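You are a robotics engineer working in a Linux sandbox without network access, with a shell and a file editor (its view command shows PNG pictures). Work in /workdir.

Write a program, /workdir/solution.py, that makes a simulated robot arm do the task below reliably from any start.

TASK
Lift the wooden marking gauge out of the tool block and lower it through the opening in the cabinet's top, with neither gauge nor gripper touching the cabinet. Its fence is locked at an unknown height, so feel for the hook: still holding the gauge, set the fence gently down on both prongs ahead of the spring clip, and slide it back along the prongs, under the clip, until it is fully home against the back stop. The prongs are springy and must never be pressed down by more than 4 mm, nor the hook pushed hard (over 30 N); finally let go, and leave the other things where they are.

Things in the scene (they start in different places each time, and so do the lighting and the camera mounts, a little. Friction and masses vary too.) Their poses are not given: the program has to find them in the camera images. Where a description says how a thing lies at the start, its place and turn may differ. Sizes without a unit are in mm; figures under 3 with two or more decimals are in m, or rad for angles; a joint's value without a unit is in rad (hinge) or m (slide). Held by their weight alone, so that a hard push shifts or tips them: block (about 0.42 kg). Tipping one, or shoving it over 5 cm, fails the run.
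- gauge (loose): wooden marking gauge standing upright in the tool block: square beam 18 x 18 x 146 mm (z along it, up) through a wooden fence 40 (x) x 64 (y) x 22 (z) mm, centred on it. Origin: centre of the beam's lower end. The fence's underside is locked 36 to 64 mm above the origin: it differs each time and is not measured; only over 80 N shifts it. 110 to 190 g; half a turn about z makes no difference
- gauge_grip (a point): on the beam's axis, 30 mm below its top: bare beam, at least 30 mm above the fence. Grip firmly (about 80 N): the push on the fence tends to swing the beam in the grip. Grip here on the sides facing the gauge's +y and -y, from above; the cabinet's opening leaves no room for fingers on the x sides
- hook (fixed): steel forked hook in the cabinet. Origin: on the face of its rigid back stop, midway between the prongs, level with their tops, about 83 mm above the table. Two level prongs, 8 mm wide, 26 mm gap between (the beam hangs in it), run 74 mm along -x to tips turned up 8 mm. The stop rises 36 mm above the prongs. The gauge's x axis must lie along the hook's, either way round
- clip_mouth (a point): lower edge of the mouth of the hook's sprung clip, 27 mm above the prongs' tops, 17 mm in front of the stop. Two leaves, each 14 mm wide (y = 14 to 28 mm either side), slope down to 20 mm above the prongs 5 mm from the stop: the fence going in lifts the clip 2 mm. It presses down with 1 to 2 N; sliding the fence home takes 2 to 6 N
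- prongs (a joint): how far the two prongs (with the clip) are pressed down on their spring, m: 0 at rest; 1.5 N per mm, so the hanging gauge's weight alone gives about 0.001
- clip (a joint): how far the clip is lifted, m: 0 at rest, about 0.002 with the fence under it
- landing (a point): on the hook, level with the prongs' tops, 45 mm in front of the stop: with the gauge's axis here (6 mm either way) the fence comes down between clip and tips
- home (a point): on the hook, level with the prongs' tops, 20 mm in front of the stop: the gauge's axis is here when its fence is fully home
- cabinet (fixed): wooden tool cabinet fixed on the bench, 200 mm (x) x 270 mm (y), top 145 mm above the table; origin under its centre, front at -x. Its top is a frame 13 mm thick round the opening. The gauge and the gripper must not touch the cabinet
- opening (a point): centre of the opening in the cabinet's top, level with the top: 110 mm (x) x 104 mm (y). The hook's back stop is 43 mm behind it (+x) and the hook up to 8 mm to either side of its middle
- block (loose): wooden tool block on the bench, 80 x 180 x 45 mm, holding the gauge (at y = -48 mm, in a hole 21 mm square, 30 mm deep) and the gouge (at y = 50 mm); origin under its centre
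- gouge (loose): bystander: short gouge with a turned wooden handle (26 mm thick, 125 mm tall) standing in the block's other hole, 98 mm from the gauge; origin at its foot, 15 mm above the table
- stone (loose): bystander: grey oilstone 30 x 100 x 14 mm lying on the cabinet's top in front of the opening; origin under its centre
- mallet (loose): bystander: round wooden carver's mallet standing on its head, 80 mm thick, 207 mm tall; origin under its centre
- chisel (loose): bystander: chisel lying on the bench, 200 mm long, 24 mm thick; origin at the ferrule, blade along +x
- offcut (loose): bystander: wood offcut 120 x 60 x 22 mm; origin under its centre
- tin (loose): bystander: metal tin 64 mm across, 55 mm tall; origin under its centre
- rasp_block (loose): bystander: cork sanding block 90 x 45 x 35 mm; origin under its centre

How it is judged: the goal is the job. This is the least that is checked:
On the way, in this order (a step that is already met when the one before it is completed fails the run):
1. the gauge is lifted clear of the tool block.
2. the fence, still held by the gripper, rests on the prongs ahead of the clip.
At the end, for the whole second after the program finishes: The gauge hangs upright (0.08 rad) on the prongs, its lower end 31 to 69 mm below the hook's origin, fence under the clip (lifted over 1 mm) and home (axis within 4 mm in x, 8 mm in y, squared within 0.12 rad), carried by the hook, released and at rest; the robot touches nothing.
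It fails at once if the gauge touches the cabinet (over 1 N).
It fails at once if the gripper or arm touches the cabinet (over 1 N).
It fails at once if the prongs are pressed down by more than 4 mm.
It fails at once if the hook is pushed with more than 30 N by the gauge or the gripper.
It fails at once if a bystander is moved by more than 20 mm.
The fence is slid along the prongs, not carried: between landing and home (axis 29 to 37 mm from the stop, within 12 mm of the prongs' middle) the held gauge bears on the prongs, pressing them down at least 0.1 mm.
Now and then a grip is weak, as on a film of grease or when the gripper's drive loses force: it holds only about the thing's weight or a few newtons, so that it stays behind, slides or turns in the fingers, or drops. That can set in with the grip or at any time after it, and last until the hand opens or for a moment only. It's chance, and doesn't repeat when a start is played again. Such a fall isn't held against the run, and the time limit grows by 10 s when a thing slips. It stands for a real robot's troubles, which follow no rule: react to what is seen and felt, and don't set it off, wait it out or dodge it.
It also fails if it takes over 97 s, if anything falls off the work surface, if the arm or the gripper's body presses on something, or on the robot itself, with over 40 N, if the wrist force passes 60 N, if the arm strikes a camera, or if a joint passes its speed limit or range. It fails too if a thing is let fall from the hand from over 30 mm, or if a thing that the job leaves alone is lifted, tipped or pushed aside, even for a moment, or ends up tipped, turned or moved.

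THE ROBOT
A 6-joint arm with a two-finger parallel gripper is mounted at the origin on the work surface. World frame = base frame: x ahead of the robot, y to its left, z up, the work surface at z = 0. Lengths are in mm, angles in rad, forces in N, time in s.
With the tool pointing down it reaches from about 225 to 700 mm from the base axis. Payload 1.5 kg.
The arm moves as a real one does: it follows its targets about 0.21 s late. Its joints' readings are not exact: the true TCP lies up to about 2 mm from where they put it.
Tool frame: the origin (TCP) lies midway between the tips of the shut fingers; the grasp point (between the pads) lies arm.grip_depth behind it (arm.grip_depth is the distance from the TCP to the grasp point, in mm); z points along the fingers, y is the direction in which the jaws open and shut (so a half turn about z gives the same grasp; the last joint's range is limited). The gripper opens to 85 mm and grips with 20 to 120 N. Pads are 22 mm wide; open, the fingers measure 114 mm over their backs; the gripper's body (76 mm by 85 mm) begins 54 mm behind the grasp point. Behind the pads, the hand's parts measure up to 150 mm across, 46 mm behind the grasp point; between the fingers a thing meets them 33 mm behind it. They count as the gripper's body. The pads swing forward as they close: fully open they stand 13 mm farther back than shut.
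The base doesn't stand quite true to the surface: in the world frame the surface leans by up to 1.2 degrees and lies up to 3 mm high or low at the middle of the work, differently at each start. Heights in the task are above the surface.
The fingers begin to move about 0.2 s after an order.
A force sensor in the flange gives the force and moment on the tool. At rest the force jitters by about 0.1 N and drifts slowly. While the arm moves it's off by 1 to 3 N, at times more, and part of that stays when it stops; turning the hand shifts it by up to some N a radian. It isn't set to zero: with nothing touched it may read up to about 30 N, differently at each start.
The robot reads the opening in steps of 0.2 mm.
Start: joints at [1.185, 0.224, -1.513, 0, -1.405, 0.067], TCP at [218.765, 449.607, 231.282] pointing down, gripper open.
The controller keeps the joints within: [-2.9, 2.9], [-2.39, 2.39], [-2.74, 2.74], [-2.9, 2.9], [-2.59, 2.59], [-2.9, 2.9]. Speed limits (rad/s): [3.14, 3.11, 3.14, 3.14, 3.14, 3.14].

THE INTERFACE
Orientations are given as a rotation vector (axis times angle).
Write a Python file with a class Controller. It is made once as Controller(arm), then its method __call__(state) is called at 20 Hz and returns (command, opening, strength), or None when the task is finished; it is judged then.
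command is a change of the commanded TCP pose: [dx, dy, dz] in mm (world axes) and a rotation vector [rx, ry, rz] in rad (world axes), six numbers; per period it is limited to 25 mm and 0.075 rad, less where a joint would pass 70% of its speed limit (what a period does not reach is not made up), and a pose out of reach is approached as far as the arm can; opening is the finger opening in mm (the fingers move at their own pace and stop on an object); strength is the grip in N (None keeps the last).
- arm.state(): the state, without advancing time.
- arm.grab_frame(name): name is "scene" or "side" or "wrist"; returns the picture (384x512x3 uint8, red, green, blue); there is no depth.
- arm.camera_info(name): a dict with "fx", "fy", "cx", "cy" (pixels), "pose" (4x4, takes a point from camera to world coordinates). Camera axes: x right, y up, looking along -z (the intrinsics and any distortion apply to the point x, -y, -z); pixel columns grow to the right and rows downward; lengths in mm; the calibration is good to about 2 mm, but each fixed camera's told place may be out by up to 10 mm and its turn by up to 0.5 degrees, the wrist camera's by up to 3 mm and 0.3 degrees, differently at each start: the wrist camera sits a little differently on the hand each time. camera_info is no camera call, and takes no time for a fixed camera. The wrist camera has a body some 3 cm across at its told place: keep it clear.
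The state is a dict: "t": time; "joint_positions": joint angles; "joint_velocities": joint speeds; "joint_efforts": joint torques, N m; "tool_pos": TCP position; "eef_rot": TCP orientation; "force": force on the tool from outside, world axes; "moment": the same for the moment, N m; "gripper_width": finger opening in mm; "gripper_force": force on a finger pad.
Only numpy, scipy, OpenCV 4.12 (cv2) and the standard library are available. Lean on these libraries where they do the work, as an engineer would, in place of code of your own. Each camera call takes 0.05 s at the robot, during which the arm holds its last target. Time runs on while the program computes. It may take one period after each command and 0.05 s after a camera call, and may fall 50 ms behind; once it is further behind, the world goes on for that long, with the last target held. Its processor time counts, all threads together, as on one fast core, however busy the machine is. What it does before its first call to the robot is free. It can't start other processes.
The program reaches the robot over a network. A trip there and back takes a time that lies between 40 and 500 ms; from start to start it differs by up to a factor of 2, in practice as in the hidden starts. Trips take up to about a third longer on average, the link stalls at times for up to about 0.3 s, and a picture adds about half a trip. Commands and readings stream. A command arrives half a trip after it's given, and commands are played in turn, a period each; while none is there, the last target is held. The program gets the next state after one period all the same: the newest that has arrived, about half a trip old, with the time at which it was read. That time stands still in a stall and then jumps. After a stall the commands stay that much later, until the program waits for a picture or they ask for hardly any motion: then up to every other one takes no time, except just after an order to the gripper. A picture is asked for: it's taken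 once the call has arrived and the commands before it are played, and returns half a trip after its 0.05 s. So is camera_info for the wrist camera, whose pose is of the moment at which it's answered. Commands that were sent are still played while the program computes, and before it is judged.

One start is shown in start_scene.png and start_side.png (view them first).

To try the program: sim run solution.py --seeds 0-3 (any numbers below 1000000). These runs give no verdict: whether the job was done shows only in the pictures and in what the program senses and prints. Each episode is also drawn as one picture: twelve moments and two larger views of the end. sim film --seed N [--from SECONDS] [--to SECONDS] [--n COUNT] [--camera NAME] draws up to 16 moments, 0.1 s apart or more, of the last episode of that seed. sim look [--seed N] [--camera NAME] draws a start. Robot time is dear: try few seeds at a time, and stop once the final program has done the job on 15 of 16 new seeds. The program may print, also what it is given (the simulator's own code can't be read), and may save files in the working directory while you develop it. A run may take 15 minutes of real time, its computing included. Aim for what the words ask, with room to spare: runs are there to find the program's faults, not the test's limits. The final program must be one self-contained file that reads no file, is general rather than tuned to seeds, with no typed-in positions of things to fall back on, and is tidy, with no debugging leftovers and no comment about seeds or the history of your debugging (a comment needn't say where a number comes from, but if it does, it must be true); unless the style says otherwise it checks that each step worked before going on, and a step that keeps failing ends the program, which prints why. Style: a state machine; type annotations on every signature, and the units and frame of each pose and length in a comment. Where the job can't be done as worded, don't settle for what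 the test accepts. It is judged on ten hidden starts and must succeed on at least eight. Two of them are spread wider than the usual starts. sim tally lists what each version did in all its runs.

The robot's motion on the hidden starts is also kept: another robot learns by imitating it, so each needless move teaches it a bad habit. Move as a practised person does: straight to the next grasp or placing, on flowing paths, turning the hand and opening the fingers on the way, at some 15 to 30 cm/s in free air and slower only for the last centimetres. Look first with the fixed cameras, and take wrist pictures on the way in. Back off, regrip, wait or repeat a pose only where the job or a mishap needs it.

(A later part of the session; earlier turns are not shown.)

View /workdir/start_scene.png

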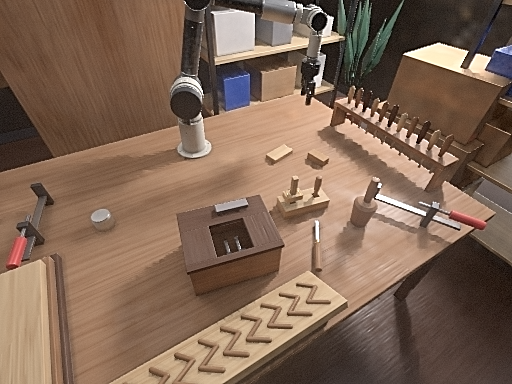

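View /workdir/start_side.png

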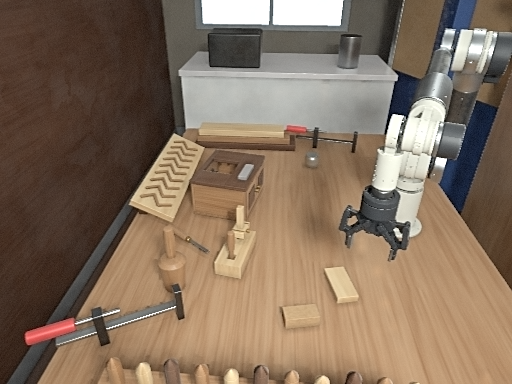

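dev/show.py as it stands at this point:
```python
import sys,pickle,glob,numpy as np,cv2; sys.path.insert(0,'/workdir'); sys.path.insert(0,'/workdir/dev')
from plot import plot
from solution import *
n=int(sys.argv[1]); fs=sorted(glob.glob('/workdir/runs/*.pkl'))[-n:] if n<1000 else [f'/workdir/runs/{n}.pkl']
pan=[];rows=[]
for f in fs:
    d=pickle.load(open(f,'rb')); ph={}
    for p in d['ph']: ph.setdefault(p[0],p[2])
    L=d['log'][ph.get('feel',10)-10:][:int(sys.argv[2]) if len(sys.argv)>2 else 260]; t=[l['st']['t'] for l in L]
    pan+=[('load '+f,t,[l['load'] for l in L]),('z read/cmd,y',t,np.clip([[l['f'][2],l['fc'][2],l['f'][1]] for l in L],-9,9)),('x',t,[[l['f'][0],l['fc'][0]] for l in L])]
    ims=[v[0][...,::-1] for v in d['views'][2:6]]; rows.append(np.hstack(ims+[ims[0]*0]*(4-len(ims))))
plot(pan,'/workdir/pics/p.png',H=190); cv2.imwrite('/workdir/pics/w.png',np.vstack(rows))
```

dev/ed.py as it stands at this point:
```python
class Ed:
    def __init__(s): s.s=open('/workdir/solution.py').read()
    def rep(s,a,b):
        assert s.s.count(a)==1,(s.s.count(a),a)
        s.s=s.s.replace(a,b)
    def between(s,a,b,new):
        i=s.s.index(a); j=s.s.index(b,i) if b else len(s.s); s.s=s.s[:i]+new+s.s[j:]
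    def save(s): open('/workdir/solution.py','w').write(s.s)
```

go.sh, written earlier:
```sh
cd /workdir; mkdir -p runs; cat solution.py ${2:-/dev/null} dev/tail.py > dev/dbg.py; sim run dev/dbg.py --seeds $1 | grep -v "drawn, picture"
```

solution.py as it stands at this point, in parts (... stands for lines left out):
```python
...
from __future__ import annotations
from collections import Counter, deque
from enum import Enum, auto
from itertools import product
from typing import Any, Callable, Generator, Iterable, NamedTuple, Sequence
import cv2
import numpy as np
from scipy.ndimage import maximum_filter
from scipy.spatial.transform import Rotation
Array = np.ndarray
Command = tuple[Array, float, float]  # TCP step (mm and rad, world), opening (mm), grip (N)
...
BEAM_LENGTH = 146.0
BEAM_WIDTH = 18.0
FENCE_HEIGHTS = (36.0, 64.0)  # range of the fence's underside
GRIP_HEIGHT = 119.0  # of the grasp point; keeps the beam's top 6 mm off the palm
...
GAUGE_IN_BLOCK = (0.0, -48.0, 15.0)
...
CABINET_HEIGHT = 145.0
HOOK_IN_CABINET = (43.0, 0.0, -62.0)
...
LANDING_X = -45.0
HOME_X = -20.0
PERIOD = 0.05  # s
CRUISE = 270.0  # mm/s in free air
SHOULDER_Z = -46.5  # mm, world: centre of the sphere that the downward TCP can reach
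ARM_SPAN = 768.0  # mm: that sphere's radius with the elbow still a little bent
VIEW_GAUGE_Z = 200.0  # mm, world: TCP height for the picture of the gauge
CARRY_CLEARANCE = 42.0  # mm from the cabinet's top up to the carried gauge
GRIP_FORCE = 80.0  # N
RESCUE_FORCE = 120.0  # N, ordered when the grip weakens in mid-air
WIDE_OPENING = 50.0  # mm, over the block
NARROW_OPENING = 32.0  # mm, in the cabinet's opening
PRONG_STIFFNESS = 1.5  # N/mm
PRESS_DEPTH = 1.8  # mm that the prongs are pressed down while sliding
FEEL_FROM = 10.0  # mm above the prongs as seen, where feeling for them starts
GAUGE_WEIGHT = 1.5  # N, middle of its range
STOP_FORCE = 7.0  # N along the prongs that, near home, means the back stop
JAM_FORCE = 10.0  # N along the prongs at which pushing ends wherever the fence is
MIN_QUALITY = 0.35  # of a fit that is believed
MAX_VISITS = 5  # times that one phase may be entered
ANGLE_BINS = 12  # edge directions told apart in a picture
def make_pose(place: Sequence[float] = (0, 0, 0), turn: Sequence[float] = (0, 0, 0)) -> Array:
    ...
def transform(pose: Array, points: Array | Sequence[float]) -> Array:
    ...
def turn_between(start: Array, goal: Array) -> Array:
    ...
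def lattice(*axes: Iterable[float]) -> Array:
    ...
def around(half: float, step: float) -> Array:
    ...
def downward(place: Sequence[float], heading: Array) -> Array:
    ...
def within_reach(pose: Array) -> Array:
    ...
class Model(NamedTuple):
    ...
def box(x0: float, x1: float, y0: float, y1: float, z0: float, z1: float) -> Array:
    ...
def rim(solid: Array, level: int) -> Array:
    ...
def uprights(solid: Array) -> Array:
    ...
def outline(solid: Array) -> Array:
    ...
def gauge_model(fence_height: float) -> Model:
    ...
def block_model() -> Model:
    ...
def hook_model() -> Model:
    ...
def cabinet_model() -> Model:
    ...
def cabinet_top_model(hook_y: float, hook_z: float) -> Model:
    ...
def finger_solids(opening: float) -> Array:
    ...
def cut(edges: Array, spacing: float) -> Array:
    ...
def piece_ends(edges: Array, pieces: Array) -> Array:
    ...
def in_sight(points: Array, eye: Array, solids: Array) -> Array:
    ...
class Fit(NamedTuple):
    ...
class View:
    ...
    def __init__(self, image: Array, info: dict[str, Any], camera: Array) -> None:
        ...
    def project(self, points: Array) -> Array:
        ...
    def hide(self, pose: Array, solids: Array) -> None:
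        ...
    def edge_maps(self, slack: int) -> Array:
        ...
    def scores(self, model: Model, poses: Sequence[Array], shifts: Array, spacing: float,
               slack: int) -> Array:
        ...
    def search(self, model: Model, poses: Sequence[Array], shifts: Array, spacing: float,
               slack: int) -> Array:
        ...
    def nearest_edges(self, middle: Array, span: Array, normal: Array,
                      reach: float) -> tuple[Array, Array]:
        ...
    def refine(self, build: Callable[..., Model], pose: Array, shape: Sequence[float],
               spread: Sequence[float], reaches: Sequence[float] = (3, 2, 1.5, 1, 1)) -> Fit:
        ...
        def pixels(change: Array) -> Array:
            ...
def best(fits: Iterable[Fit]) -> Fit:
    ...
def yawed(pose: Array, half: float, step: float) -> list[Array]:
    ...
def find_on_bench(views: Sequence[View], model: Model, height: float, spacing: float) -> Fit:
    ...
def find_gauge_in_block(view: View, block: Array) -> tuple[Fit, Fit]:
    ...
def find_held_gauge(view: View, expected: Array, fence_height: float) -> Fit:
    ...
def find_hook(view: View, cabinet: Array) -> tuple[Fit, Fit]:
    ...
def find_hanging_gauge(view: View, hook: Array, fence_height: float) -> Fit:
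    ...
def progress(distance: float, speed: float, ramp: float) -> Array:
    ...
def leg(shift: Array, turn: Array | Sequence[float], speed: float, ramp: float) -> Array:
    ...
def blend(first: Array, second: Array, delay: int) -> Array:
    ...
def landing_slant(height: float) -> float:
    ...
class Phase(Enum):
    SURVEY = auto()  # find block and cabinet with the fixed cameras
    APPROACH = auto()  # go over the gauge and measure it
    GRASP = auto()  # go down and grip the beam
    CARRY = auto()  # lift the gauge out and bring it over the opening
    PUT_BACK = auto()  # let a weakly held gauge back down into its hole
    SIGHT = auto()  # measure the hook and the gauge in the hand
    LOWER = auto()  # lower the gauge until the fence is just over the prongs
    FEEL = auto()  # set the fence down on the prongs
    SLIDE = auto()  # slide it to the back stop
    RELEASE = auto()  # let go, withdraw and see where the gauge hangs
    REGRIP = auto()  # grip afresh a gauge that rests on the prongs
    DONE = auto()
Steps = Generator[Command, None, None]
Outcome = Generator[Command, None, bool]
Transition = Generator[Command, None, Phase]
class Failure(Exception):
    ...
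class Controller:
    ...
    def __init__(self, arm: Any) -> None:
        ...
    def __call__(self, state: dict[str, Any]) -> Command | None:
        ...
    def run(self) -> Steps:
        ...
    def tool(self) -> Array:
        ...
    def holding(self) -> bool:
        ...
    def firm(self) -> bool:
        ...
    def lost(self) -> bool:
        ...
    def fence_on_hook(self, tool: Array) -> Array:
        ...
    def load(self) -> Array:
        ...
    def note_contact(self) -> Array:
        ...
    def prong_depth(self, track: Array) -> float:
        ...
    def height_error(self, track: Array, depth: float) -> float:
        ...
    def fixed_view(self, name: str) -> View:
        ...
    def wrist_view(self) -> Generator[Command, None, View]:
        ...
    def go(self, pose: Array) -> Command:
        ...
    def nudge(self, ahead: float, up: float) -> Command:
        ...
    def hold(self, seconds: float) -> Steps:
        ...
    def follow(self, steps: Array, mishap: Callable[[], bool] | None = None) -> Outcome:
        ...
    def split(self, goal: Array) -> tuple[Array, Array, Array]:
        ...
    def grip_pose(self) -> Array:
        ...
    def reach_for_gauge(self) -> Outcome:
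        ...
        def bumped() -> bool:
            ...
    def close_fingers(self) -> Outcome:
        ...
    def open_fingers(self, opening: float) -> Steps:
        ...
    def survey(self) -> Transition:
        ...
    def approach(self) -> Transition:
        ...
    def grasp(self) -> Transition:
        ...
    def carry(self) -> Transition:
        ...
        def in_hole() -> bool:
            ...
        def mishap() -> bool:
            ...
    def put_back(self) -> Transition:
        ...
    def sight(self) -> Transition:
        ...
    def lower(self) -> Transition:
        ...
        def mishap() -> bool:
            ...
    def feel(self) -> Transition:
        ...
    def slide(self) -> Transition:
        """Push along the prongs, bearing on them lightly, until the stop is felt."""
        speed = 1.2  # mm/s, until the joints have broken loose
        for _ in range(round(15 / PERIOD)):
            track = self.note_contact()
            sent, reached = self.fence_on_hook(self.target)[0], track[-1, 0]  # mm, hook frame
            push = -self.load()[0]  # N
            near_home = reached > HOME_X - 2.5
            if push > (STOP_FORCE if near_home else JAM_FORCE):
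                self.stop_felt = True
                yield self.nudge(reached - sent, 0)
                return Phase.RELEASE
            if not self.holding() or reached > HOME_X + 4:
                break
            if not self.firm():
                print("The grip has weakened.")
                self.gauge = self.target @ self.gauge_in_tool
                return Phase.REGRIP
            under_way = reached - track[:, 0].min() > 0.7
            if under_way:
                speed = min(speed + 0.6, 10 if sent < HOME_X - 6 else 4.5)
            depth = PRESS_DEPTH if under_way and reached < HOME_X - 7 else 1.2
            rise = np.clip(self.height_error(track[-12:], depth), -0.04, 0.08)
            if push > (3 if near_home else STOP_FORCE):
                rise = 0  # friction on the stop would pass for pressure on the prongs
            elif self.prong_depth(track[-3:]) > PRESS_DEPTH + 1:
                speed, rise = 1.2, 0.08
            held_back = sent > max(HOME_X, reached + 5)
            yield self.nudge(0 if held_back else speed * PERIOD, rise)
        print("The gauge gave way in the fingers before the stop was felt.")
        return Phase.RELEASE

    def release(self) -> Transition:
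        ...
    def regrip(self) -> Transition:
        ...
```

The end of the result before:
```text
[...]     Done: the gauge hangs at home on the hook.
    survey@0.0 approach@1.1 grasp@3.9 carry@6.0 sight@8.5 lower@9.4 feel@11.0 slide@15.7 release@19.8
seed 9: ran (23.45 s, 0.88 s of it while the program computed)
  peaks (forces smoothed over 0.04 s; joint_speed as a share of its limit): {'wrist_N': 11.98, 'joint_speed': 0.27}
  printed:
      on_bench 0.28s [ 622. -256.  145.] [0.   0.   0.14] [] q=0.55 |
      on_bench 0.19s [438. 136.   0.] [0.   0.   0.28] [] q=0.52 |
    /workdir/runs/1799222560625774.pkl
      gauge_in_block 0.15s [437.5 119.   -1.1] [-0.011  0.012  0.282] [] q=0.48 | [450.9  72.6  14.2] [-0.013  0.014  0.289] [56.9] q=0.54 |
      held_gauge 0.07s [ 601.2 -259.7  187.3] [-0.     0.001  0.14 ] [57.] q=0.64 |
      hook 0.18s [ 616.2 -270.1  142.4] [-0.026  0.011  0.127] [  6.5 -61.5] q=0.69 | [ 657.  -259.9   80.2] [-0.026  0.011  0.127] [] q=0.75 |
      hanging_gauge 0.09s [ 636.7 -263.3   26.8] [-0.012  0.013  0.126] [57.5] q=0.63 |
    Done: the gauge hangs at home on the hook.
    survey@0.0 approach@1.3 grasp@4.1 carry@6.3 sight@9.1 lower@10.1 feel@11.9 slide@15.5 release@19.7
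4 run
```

```bash
cd /workdir; python3 dev/show.py 4; cat > dev/stat.py <<'E'
import sys,pickle,glob,numpy as np
fs=sorted(glob.glob('/workdir/runs/*.pkl'))[-int(sys.argv[1]):]
for f in fs:
    d=pickle.load(open(f,'rb')); L=d['log']; ph=d['ph']+[('end',0,len(L))]
    seg=lambda n:[L[a[2]:b[2]] for a,b in zip(ph,ph[1:]) if a[0]==n]
    if not seg('slide'): print(f[-12:],'no slide'); continue
    S=seg('slide')[0]; A=[l for l in S if -40<l['f'][0]<-27] or S
    zc=np.mean([l['f'][2]+l['load'][2]/1.5 for l in A]); Z=[zc-l['f'][2] for l in S if -38<l['f'][0]<-28] or [9]
    F=seg('feel')[0]; land=[l['f'][0] for l in F+S if l['f'][2]<zc][:1]
    allS=[l for s in seg('slide') for l in s]
    free=[l['load'][2] for l in F[12:] if l['f'][2]>zc+1] or [0]
    xs=[l['f'][0] for l in S if l['load'][0]<-5 and l['f'][0]>-23][:1]
    print(f[-12:],'contact z %.1f land x %s'%(zc,np.round(land,1)),'depth in zone %.1f..%.1f'%(min(Z),max(Z)),'max depth %.1f'%max(zc-l['f'][2] for l in F+S+seg('release')[0][:14]),'Fz zone %.1f..%.1f'%(min(l['load'][2] for l in A),max(l['load'][2] for l in A)),'free noise %.1f'%max(free),'clipF %.1f'%max([-l['load'][0] for l in S if l['f'][0]<-22.5]+[0]),'|Fy| %.1f'%max(abs(l['load'][1]) for l in S),'stop x',np.round(xs,1),'T %.1f'%L[-1]['st']['t'])
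E
python3 dev/stat.py 4
```

View /workdir/pics/p.png

```text
60201373.pkl contact z 0.2 land x [-43.1] depth in zone 1.4..2.0 max depth 2.1 Fz zone 2.1..2.8 free noise 0.7 clipF 3.7 |Fy| 1.0 stop x [-20.6] T 21.1
60486793.pkl contact z -0.5 land x [-43.3] depth in zone 1.7..1.9 max depth 2.2 Fz zone 2.3..3.1 free noise 1.0 clipF 2.8 |Fy| 0.7 stop x [-19.9] T 21.6
60586259.pkl contact z 0.7 land x [-44.5] depth in zone 2.0..2.3 max depth 2.4 Fz zone 2.3..3.9 free noise 0.5 clipF 3.4 |Fy| 1.0 stop x [-18.9] T 23.2
60625774.pkl contact z 2.6 land x [-45.6] depth in zone 1.9..2.3 max depth 3.3 Fz zone 2.0..4.0 free noise 1.0 clipF 3.1 |Fy| 1.0 stop x [-20.5] T 21.6
```

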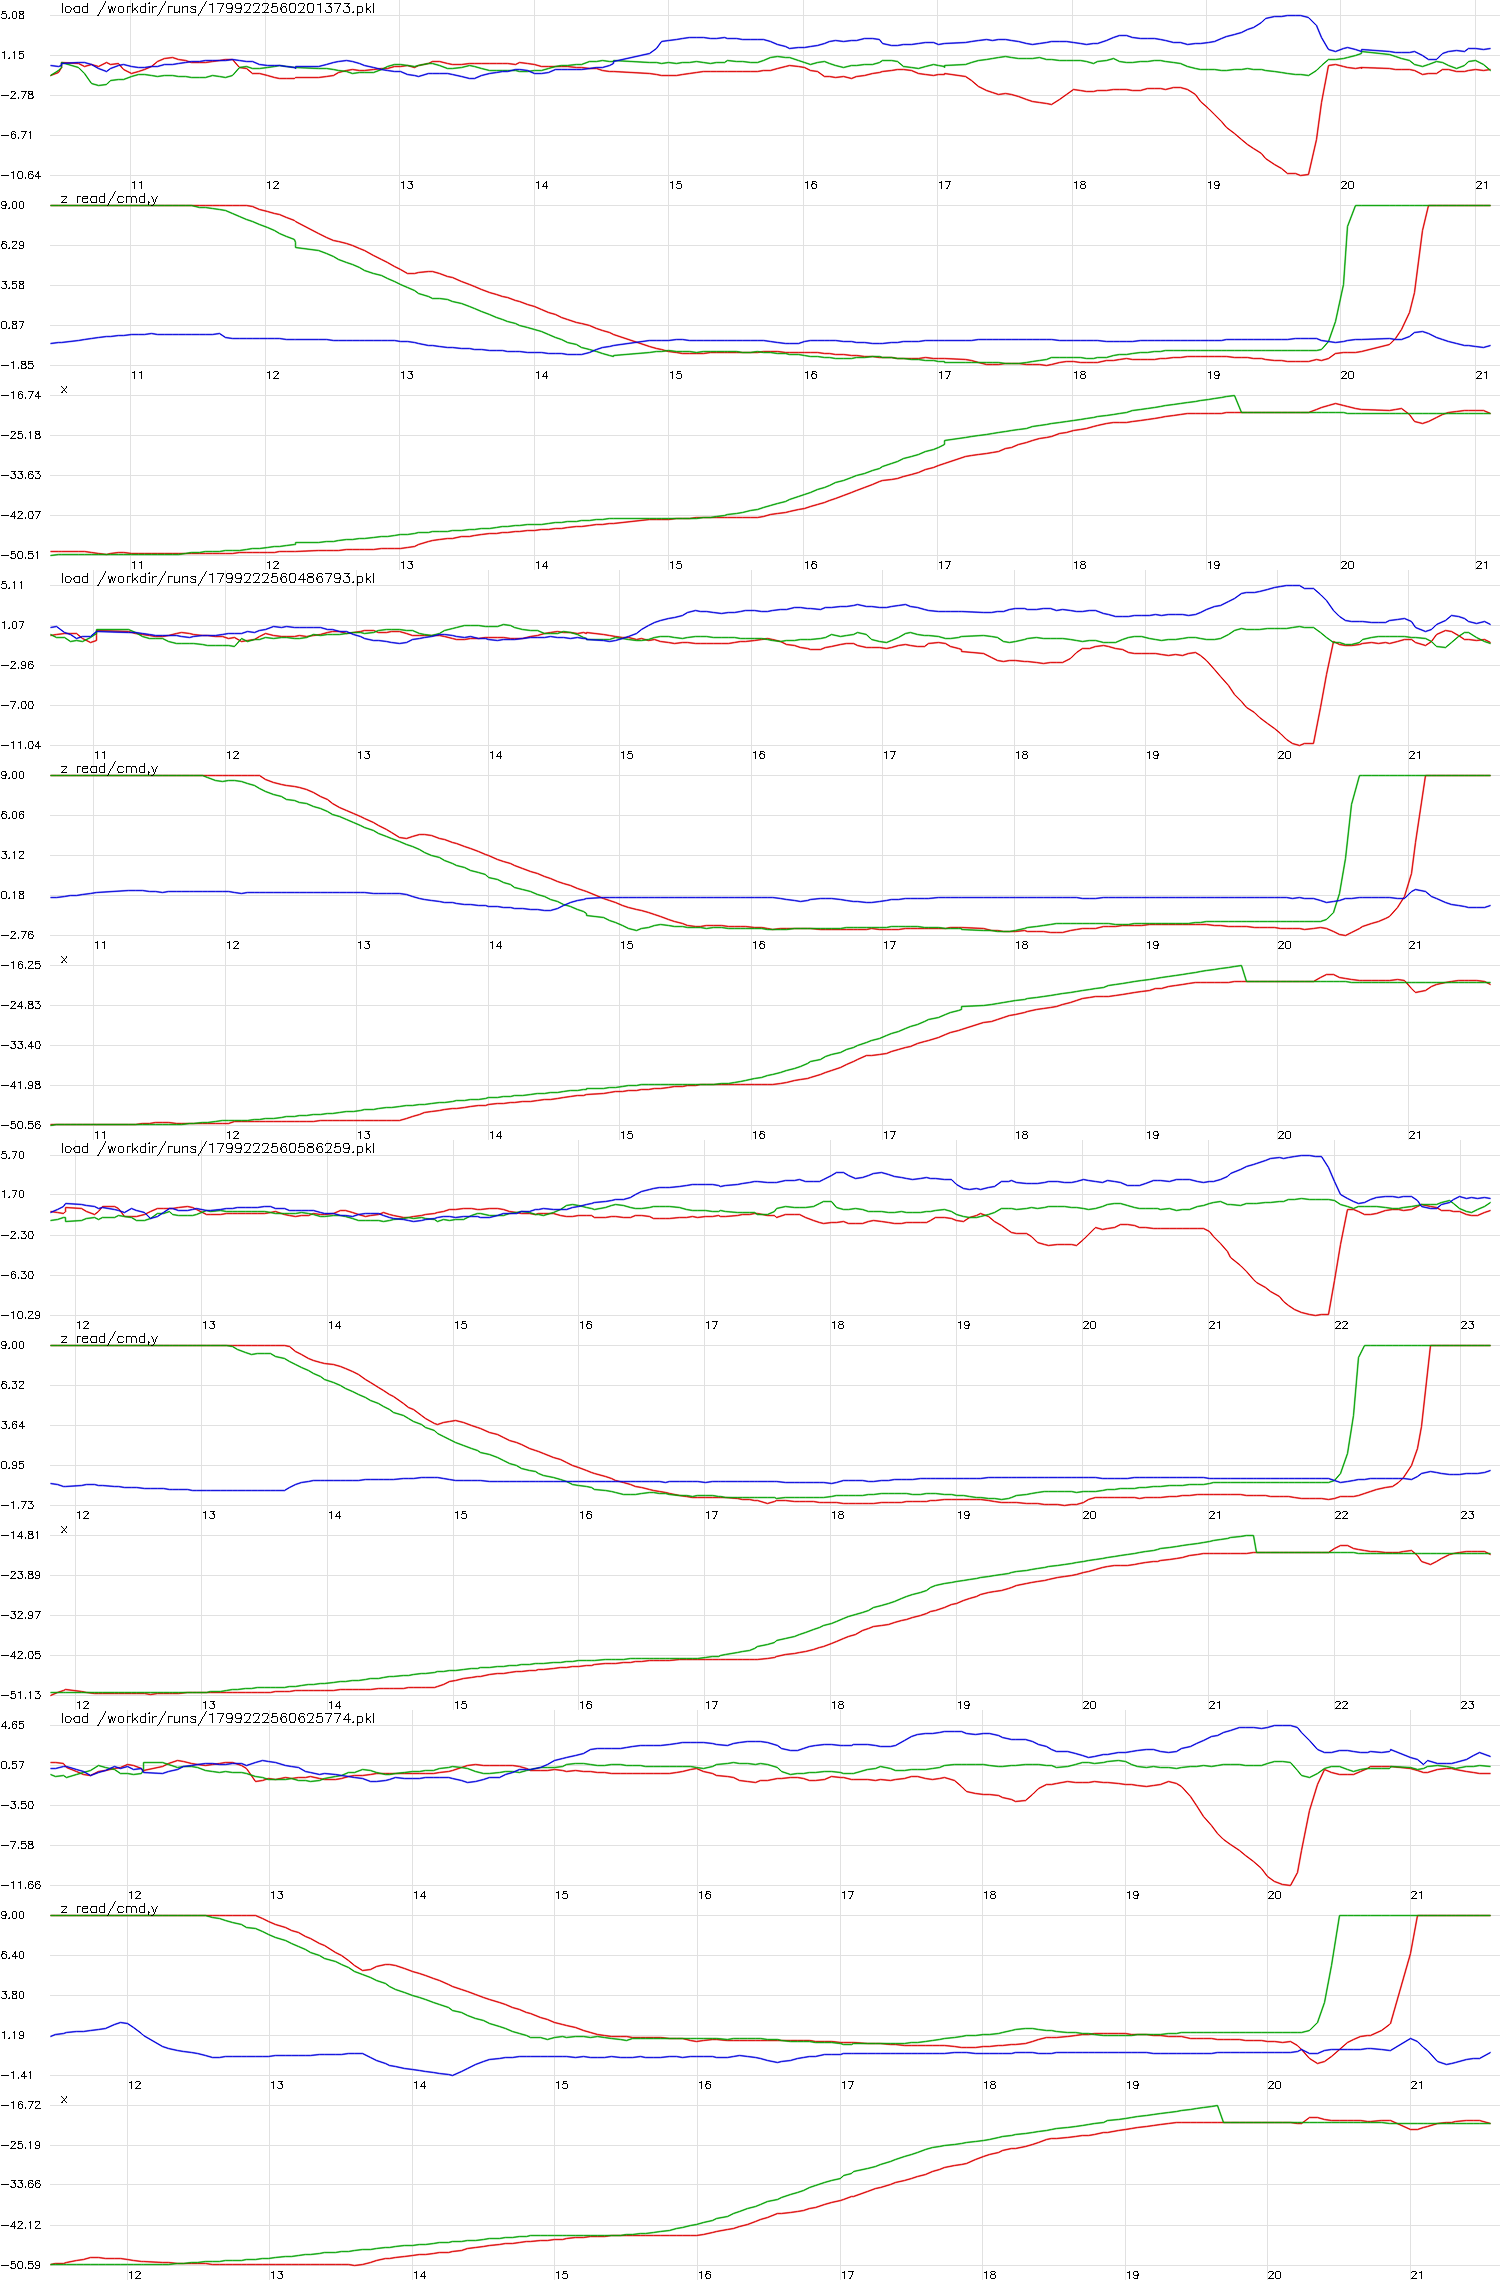

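```bash
cd /workdir/dev; python3 - <<'E'
from ed import Ed
e=Ed()
e.rep("yield self.nudge(reached - sent, 0)","yield self.nudge(reached - sent, 0.4)")
e.rep("10 if sent < HOME_X - 6 else 4.5","10 if sent < HOME_X - 6 else 4")
e.save()
E
cat > fault.tpl <<'E'

FAULT='@@'
_B=Controller
class Controller(_B):
    n=0; ph=None; done=False
    def carry(s):
        if s.ph is None: s.ph='carry'; s.n=0
        return super().carry()
    def grasp(s):
        if FAULT=='slid' and not s.done:
            s.done=True; s.gauge=s.gauge@make_pose((0,0,GRIP_HEIGHT+16),(0,0.15,0))@make_pose((0,0,-GRIP_HEIGHT))
        return super().grasp()
    def __call__(s,st):
        st=dict(st); op=None
        if s.ph: s.n+=1
        if s.ph and not s.done:
            if FAULT=='behind':
                if s.n<18: op=22; st['gripper_width']=18.; st['gripper_force']=78.
                elif s.opening>0: s.done=True
            if (FAULT=='weak' and s.n>6) or (FAULT=='weakair' and s.n>30):
                st['gripper_force']=min(st['gripper_force'],40)
                if s.opening>0: s.done=True
            if FAULT=='drop' and s.hook[2,3]>0 and s.fence_on_hook(s.target)[2]<40:
                op=26
                if st['gripper_width']>23.5: st['gripper_width']=0.; s.done=True
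        r=super().__call__(st)
        return r if r is None or op is None else (r[0],op,r[2])
E
i=10; for f in behind weak weakair slid drop; do sed "s/@@/$f/" fault.tpl > f.py; echo == $f; bash go.sh $i-$i dev/f.py | grep -v on_bench; i=$((i+1)); done; python3 stat.py 5
```

```text
== behind
seed 10: ran (23.48 s, 0.83 s of it while the program computed)
  peaks (forces smoothed over 0.04 s; joint_speed as a share of its limit): {'wrist_N': 9.64, 'joint_speed': 0.19}
  printed:
    /workdir/runs/1799222627963121.pkl
      gauge_in_block 0.13s [502.9 236.5   0.3] [0.012 0.015 0.216] [] q=0.59 | [513.3 189.1  14.7] [0.011 0.014 0.241] [60.] q=0.59 |
      held_gauge 0.08s [641.5 -90.5 187. ] [ 0.001  0.002 -0.139] [59.9] q=0.66 |
      hook 0.19s [ 660.2 -114.7  138.8] [ 0.    -0.004 -0.177] [ -6.  -61.9] q=0.60 | [ 701.7 -128.2   77. ] [ 0.    -0.004 -0.178] [] q=0.71 |
      hanging_gauge 0.09s [ 680.7 -124.8   15.3] [-0.005 -0.009 -0.173] [59.2] q=0.59 |
    Done: the gauge hangs at home on the hook.
    survey@0.0 approach@1.1 grasp@3.7 carry@6.0 sight@8.5 lower@9.4 feel@11.5 slide@15.7 release@20.0
1 run
== weak
seed 11: ran (25.67 s, 0.98 s of it while the program computed)
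  peaks (forces smoothed over 0.04 s; joint_speed as a share of its limit): {'wrist_N': 9.63, 'joint_speed': 0.23}
  printed:
    /workdir/runs/1799222657048363.pkl
      gauge_in_block 0.15s [348.4 302.6  -9.5] [-0.013 -0.006 -0.214] [] q=0.57 | [338.4 255.5   6.2] [-0.016 -0.008 -0.207] [42.4] q=0.56 |
      held_gauge 0.10s [ 426.2 -315.   187.1] [-0.     0.003 -0.282] [42.4] q=0.65 |
      hook 0.19s [ 436.9 -318.   140.3] [-0.031 -0.001 -0.247] [  7.2 -61.9] q=0.68 | [ 480.  -323.3   78.4] [-0.031 -0.001 -0.247] [] q=0.78 |
      hanging_gauge 0.10s [ 459.5 -318.9   32.9] [-0.023 -0.006 -0.241] [42.5] q=0.48 |
    Done: the gauge hangs at home on the hook.
    survey@0.0 approach@1.3 grasp@4.0 carry@6.3 sight@9.9 lower@10.9 feel@12.7 slide@17.8 release@22.1
1 run
== weakair
seed 12: ran (24.38 s, 0.85 s of it while the program computed)
  peaks (forces smoothed over 0.04 s; joint_speed as a share of its limit): {'wrist_N': 12.03, 'joint_speed': 0.19}
  printed:
    /workdir/runs/1799222689840570.pkl
      gauge_in_block 0.14s [447.5 284.7  -1.5] [-0.005 -0.011 -0.233] [] q=0.61 | [435.8 238.2  13.6] [-0.005 -0.009 -0.221] [62.] q=0.58 |
      held_gauge 0.08s [544.3 -44.7 186.9] [-0.     0.002 -0.133] [62.1] q=0.69 |
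      hook 0.18s [560.3 -52.6 146.8] [ 0.001 -0.007 -0.171] [ -4.2 -61.4] q=0.71 | [602.2 -64.   85.7] [ 0.001 -0.007 -0.172] [] q=0.81 |
      hanging_gauge 0.09s [583.5 -60.6  25.7] [-0.001 -0.01  -0.157] [61.5] q=0.56 |
    Done: the gauge hangs at home on the hook.
    survey@0.0 approach@1.3 grasp@3.9 carry@6.1 sight@8.7 lower@9.7 feel@11.5 slide@16.2 release@20.7
1 run
== slid
seed 13: ran (27.67 s, 0.88 s of it while the program computed)
  peaks (forces smoothed over 0.04 s; joint_speed as a share of its limit): {'wrist_N': 14.56, 'joint_speed': 0.17}
  printed:
    /workdir/runs/1799222720034830.pkl
      gauge_in_block 0.13s [480.7 312.6   1.7] [ 0.002  0.012 -0.068] [] q=0.54 | [477.1 264.5  16.5] [ 0.     0.016 -0.091] [58.] q=0.49 |
    The grip is weak.
    The grip is weak.
      held_gauge 0.10s [585.7 -54.6 187.2] [-0.001  0.002 -0.138] [57.9] q=0.72 |
      hook 0.19s [604.6 -59.8 142.2] [-0.006  0.006 -0.13 ] [  7.3 -61.9] q=0.61 | [647.6 -58.5  80.1] [-0.006  0.006 -0.129] [] q=0.76 |
      hanging_gauge 0.10s [626.8 -56.2  24.2] [-0.002  0.01  -0.131] [58.1] q=0.59 |
    Done: the gauge hangs at home on the hook.
    survey@0.0 approach@1.2 grasp@3.6 carry@5.6 put_back@5.9 grasp@7.0 carry@7.7 put_back@7.9 grasp@8.9 carry@9.5 sight@12.2 lower@13.2 feel@15.1 slide@19.3 release@23.7
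1 run
== drop
seed 14: ran (23.22 s, 0.9 s of it while the program computed)
  peaks (forces smoothed over 0.04 s; joint_speed as a share of its limit): {'wrist_N': 10.44, 'joint_speed': 0.17}
  printed:
    /workdir/runs/1799222757798802.pkl
      gauge_in_block 0.14s [461.1 282.2  -2.5] [-0.011 -0.003  0.195] [] q=0.51 | [470.6 235.   13. ] [-0.011 -0.005  0.21 ] [59.7] q=0.52 |
      held_gauge 0.08s [ 528.9 -179.1  186.9] [-0.     0.003  0.144] [59.7] q=0.59 |
      hook 0.17s [ 546.4 -179.   145.2] [-0.019 -0.003  0.17 ] [  1.2 -61.5] q=0.66 | [ 588.7 -171.8   83.8] [-0.019 -0.003  0.169] [] q=0.75 |
      hanging_gauge 0.10s [ 568.7 -175.6   23.6] [-0.01  -0.002  0.177] [60.2] q=0.58 |
    Done: the gauge hangs at home on the hook.
    survey@0.0 approach@1.1 grasp@3.5 carry@5.7 sight@8.7 lower@9.6 feel@11.5 slide@15.4 release@19.7
1 run
27963121.pkl contact z 2.0 land x [-44.8] depth in zone 1.7..2.1 max depth 3.2 Fz zone 1.8..3.9 free noise 1.1 clipF 3.6 |Fy| 1.1 stop x [-20.2] T 21.7
57048363.pkl contact z -0.3 land x [-43.2] depth in zone 1.8..2.3 max depth 2.5 Fz zone 2.7..3.8 free noise 1.5 clipF 3.1 |Fy| 1.2 stop x [-19.7] T 23.8
89840570.pkl contact z 0.6 land x [-44.] depth in zone 1.6..2.0 max depth 2.0 Fz zone 1.8..3.4 free noise 0.7 clipF 2.7 |Fy| 2.1 stop x [-19.7] T 22.5
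20034830.pkl contact z 1.5 land x [-44.6] depth in zone 1.7..2.1 max depth 2.6 Fz zone 2.2..3.3 free noise 0.9 clipF 2.8 |Fy| 1.1 stop x [-20.6] T 25.8
57798802.pkl contact z 1.0 land x [-44.4] depth in zone 1.8..2.0 max depth 2.1 Fz zone 2.2..3.4 free noise 1.0 clipF 3.4 |Fy| 1.3 stop x [-19.9] T 21.4
```

```bash
cd /workdir/dev; cat go.sh; grep -n "FAULT" dbg.py | head -3; ls -la f.py; cat f.py | head -8; grep -n "^class Controller" dbg.py
```

```text
cd /workdir; mkdir -p runs; cat solution.py ${2:-/dev/null} dev/tail.py > dev/dbg.py; sim run dev/dbg.py --seeds $1 | grep -v "drawn, picture"
896:FAULT='drop'
904:        if FAULT=='slid' and not s.done:
911:            if FAULT=='behind':
-rw-r--r-- 1 agent agent 1112 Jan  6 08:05 f.py

FAULT='drop'
_B=Controller
class Controller(_B):
    n=0; ph=None; done=False
    def carry(s):
        if s.ph is None: s.ph='carry'; s.n=0
        return super().carry()
500:class Controller:
898:class Controller(_B):
939:class Controller(_C):
```

```bash
cd /workdir/dev; sed -i 's/s\.done/s.over/g; s/done=False/over=False/' fault.tpl; i=10; for f in behind weakair slid drop; do sed "s/@@/$f/" fault.tpl > f.py; echo == $f; bash go.sh $i-$i dev/f.py | grep -v on_bench; i=$((i+1)); done; python3 stat.py 4; python3 show.py 4 400; wc -l ../solution.py
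```

View /workdir/pics/p.png

```text
== behind
seed 10: ran (28.37 s, 0.97 s of it while the program computed)
  peaks (forces smoothed over 0.04 s; joint_speed as a share of its limit): {'wrist_N': 10.97, 'joint_speed': 0.19}
  printed:
    /workdir/runs/1799222805421788.pkl
      gauge_in_block 0.13s [502.9 236.5   0.3] [0.012 0.014 0.216] [] q=0.59 | [513.4 189.1  14.7] [0.011 0.013 0.24 ] [60.] q=0.59 |
    The grip has weakened; the gauge will be gripped afresh on the prongs.
    The gauge slipped out of the fingers.
      gauge_in_block 0.14s [502.3 236.9   0. ] [0.008 0.017 0.218] [] q=0.61 | [512.9 190.1  14.7] [0.01  0.015 0.241] [60.] q=0.56 |
      held_gauge 0.08s [641.6 -90.8 186.9] [ 0.001  0.002 -0.139] [60.] q=0.63 |
      hook 0.18s [ 660.4 -114.7  138.4] [-0.001  0.003 -0.181] [ -5.9 -61.9] q=0.60 | [ 701.5 -128.3   76.4] [-0.     0.003 -0.182] [] q=0.72 |
      hanging_gauge 0.09s [ 679.6 -123.6   12.9] [ 0.005  0.002 -0.177] [60.2] q=0.56 |
    Done: the gauge hangs at home on the hook.
    survey@0.0 approach@1.1 grasp@3.7 carry@6.0 approach@7.4 grasp@9.1 carry@11.1 sight@13.7 lower@14.7 feel@16.7 slide@20.3 release@24.9
1 run
== weakair
seed 11: ran (28.76 s, 0.94 s of it while the program computed)
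  peaks (forces smoothed over 0.04 s; joint_speed as a share of its limit): {'wrist_N': 9.99, 'joint_speed': 0.23}
  printed:
    /workdir/runs/1799222841639841.pkl
      gauge_in_block 0.16s [348.4 303.6  -8.4] [-0.01  -0.007 -0.214] [] q=0.57 | [338.5 256.4   7. ] [-0.014 -0.009 -0.207] [42.7] q=0.54 |
    The grip is weak.
    No firm grip on the beam.
      held_gauge 0.09s [ 426.7 -315.4  187.5] [ 0.     0.003 -0.283] [42.7] q=0.65 |
      hook 0.20s [ 437.  -318.3  140.6] [-0.028  0.005 -0.247] [  7.1 -61.8] q=0.67 | [ 479.7 -323.4   78.5] [-0.028  0.005 -0.246] [] q=0.75 |
      hanging_gauge 0.10s [ 461.  -318.7   38.4] [-0.013 -0.004 -0.248] [42.1] q=0.63 |
    Done: the gauge hangs at home on the hook.
    survey@0.0 approach@1.2 grasp@3.7 carry@6.0 put_back@6.2 grasp@7.2 grasp@8.7 carry@9.3 sight@12.9 lower@13.9 feel@15.7 slide@20.6 release@25.1
1 run
== slid
seed 12: ran (33.17 s, 0.86 s of it while the program computed)
  peaks (forces smoothed over 0.04 s; joint_speed as a share of its limit): {'wrist_N': 11.79, 'joint_speed': 0.18}
  printed:
    /workdir/runs/1799222881666781.pkl
      gauge_in_block 0.14s [447.4 284.8  -1.4] [-0.005 -0.01  -0.233] [] q=0.62 | [436.  237.9  13.7] [-0.008 -0.01  -0.217] [62.8] q=0.59 |
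      held_gauge 0.08s [563.3 -47.  171.2] [-0.009 -0.135 -0.135] [62.8] q=0.60 |
      hook 0.19s [560.7 -52.  147. ] [-0.012 -0.006 -0.172] [ -4.3 -61.6] q=0.72 | [602.5 -64.4  85.8] [-0.012 -0.006 -0.172] [] q=0.81 |
    The gauge has moved in the fingers; it will be gripped afresh on the prongs.
    The grip has weakened.
    The grip has weakened.
      hanging_gauge 0.10s [583.4 -61.4  25.1] [-0.009 -0.011 -0.173] [62.2] q=0.62 |
    Done: the gauge hangs at home on the hook.
    survey@0.0 approach@1.3 grasp@3.9 carry@6.2 sight@8.7 lower@9.7 feel@11.6 regrip@18.1 slide@20.6 regrip@20.8 slide@22.2 regrip@22.4 slide@23.9 release@29.4
1 run
== drop
seed 13: ran (26.37 s, 0.93 s of it while the program computed)
  peaks (forces smoothed over 0.04 s; joint_speed as a share of its limit): {'wrist_N': 14.61, 'joint_speed': 0.17}
  printed:
    /workdir/runs/1799222924505189.pkl
      gauge_in_block 0.13s [480.7 312.6   1.7] [ 0.002  0.012 -0.068] [] q=0.54 | [477.2 264.4  16.5] [-0.     0.015 -0.089] [58.1] q=0.48 |
      held_gauge 0.08s [584.6 -53.5 186.9] [ 0.     0.002 -0.139] [58.] q=0.71 |
      hook 0.16s [604.6 -59.4 140.2] [-0.001  0.    -0.137] [  7.  -61.6] q=0.59 | [647.7 -58.4  78.6] [-0.001  0.    -0.137] [] q=0.68 |
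    The grip has weakened; the gauge will be gripped afresh on the prongs.
    The gauge slipped out of the fingers.
      hanging_gauge 0.10s [596.6 -54.8  22.8] [-0.003  0.008 -0.181] [58.5] q=0.68 |
    The gauge is not home yet.
      hanging_gauge 0.10s [626.4 -58.3  23. ] [-0.003  0.003 -0.125] [58.2] q=0.58 |
    Done: the gauge hangs at home on the hook.
    survey@0.0 approach@1.2 grasp@3.6 carry@5.6 sight@8.3 lower@9.2 release@11.1 regrip@12.7 slide@14.8 release@22.6
1 run
05421788.pkl contact z 2.6 land x [-45.6] depth in zone 1.6..2.1 max depth 3.0 Fz zone 2.0..3.1 free noise 0.7 clipF 3.3 |Fy| 1.3 stop x [-20.] T 26.6
41639841.pkl contact z 1.0 land x [-44.3] depth in zone 1.8..2.0 max depth 2.0 Fz zone 2.5..3.3 free noise 0.8 clipF 3.2 |Fy| 1.1 stop x [-19.2] T 26.9
81666781.pkl contact z 0.8 land x [-44.1] depth in zone 9.0..9.0 max depth 1.5 Fz zone 2.2..2.3 free noise 1.0 clipF 0.1 |Fy| 1.0 stop x [] T 31.1
894 ../solution.py
Traceback (most recent call last):
  File "/workdir/dev/stat.py", line 9, in <module>
    F=seg('feel')[0]; land=[l['f'][0] for l in F+S if l['f'][2]<zc][:1]
      ~~~~~~~~~~~^^^
IndexError: list index out of range
```

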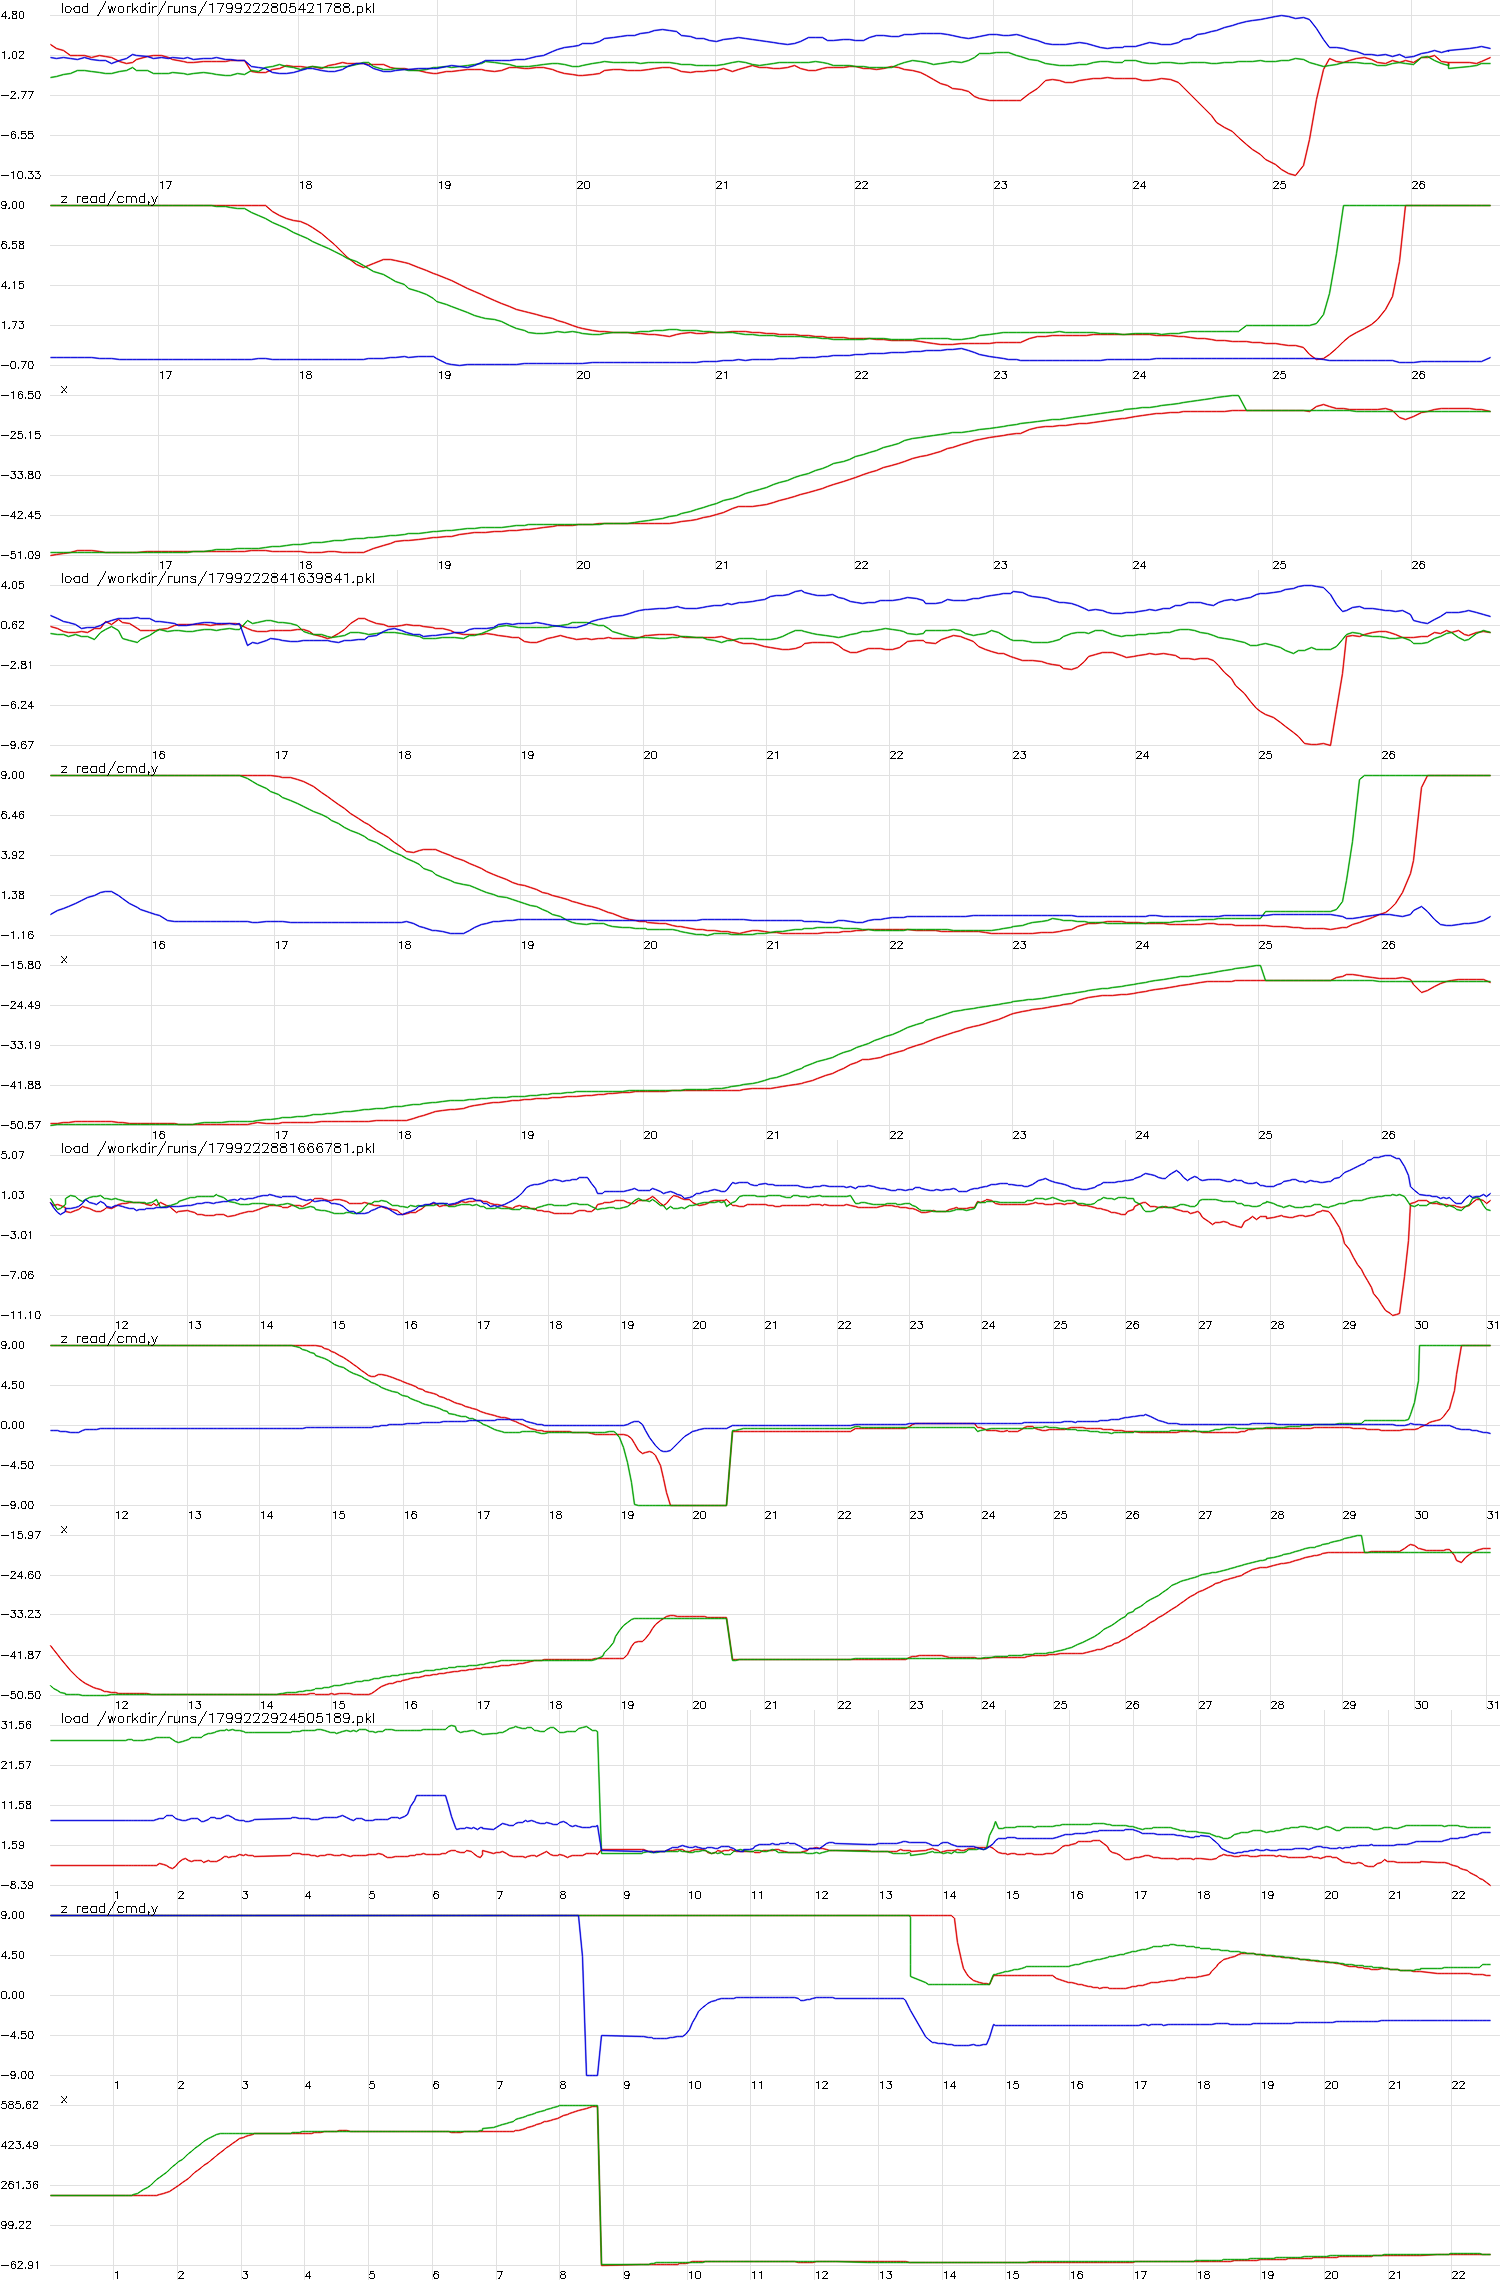

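```bash
cd /workdir/dev; cat > gf.py <<'E'
import sys,pickle,glob
for f in sorted(glob.glob('../runs/*.pkl'))[-int(sys.argv[1]):]:
    L=pickle.load(open(f,'rb'))['log']
    print(f[-12:],' '.join('%.2f:%.0f/%.1f'%(l['st']['t'],l['st']['gripper_force'],l['st']['gripper_width']) for l,m in zip(L[1:],L) if abs(l['st']['gripper_force']-m['st']['gripper_force'])>1.5))
E
python3 gf.py 13
```

```text
60201373.pkl 5.06:5/18.0 5.11:78/17.0 19.82:0/20.6
60486793.pkl 5.99:79/17.0 20.32:0/23.0
60586259.pkl 6.75:79/17.0 21.95:35/17.6 22.00:0/24.2
60625774.pkl 6.25:78/17.0 20.23:35/17.6 20.29:0/25.4
27963121.pkl 5.92:64/17.2 5.97:79/17.0 20.37:35/17.6 20.42:0/24.2
57048363.pkl 6.23:63/17.2 6.28:78/17.0 22.51:1/18.4
89840570.pkl 6.03:79/17.0 21.18:0/23.0
20034830.pkl 5.62:78/17.0 5.87:32/17.6 5.92:7/18.0 5.97:4/18.0 6.97:0/32.0 7.61:79/17.0 7.87:36/17.6 7.92:23/17.8 8.87:0/22.4 9.46:79/17.0 24.51:0/21.8
57798802.pkl 5.64:79/17.0 20.13:0/19.4
05421788.pkl 5.92:3/18.0 5.96:79/17.0 6.46:0/18.4 11.10:78/17.0 25.27:35/17.6 25.32:0/24.2
41639841.pkl 5.96:62/17.2 6.01:78/17.0 6.20:58/17.2 6.26:23/17.8 6.30:21/17.8 7.21:0/21.2 7.81:78/17.0 8.64:0/18.4 9.26:78/17.0 25.58:36/17.6 25.63:0/24.2
81666781.pkl 6.12:79/16.6 18.60:0/22.6 20.47:80/17.0 20.55:78/17.0 20.76:34/17.6 20.80:29/17.6 21.25:0/23.6 22.19:78/17.0 22.43:59/17.4 22.50:35/17.6 22.95:0/23.6 23.91:78/17.0 29.86:0/21.8
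24505189.pkl 5.61:78/17.0 11.03:0/20.6 14.74:79/17.0 23.23:0/25.4
```

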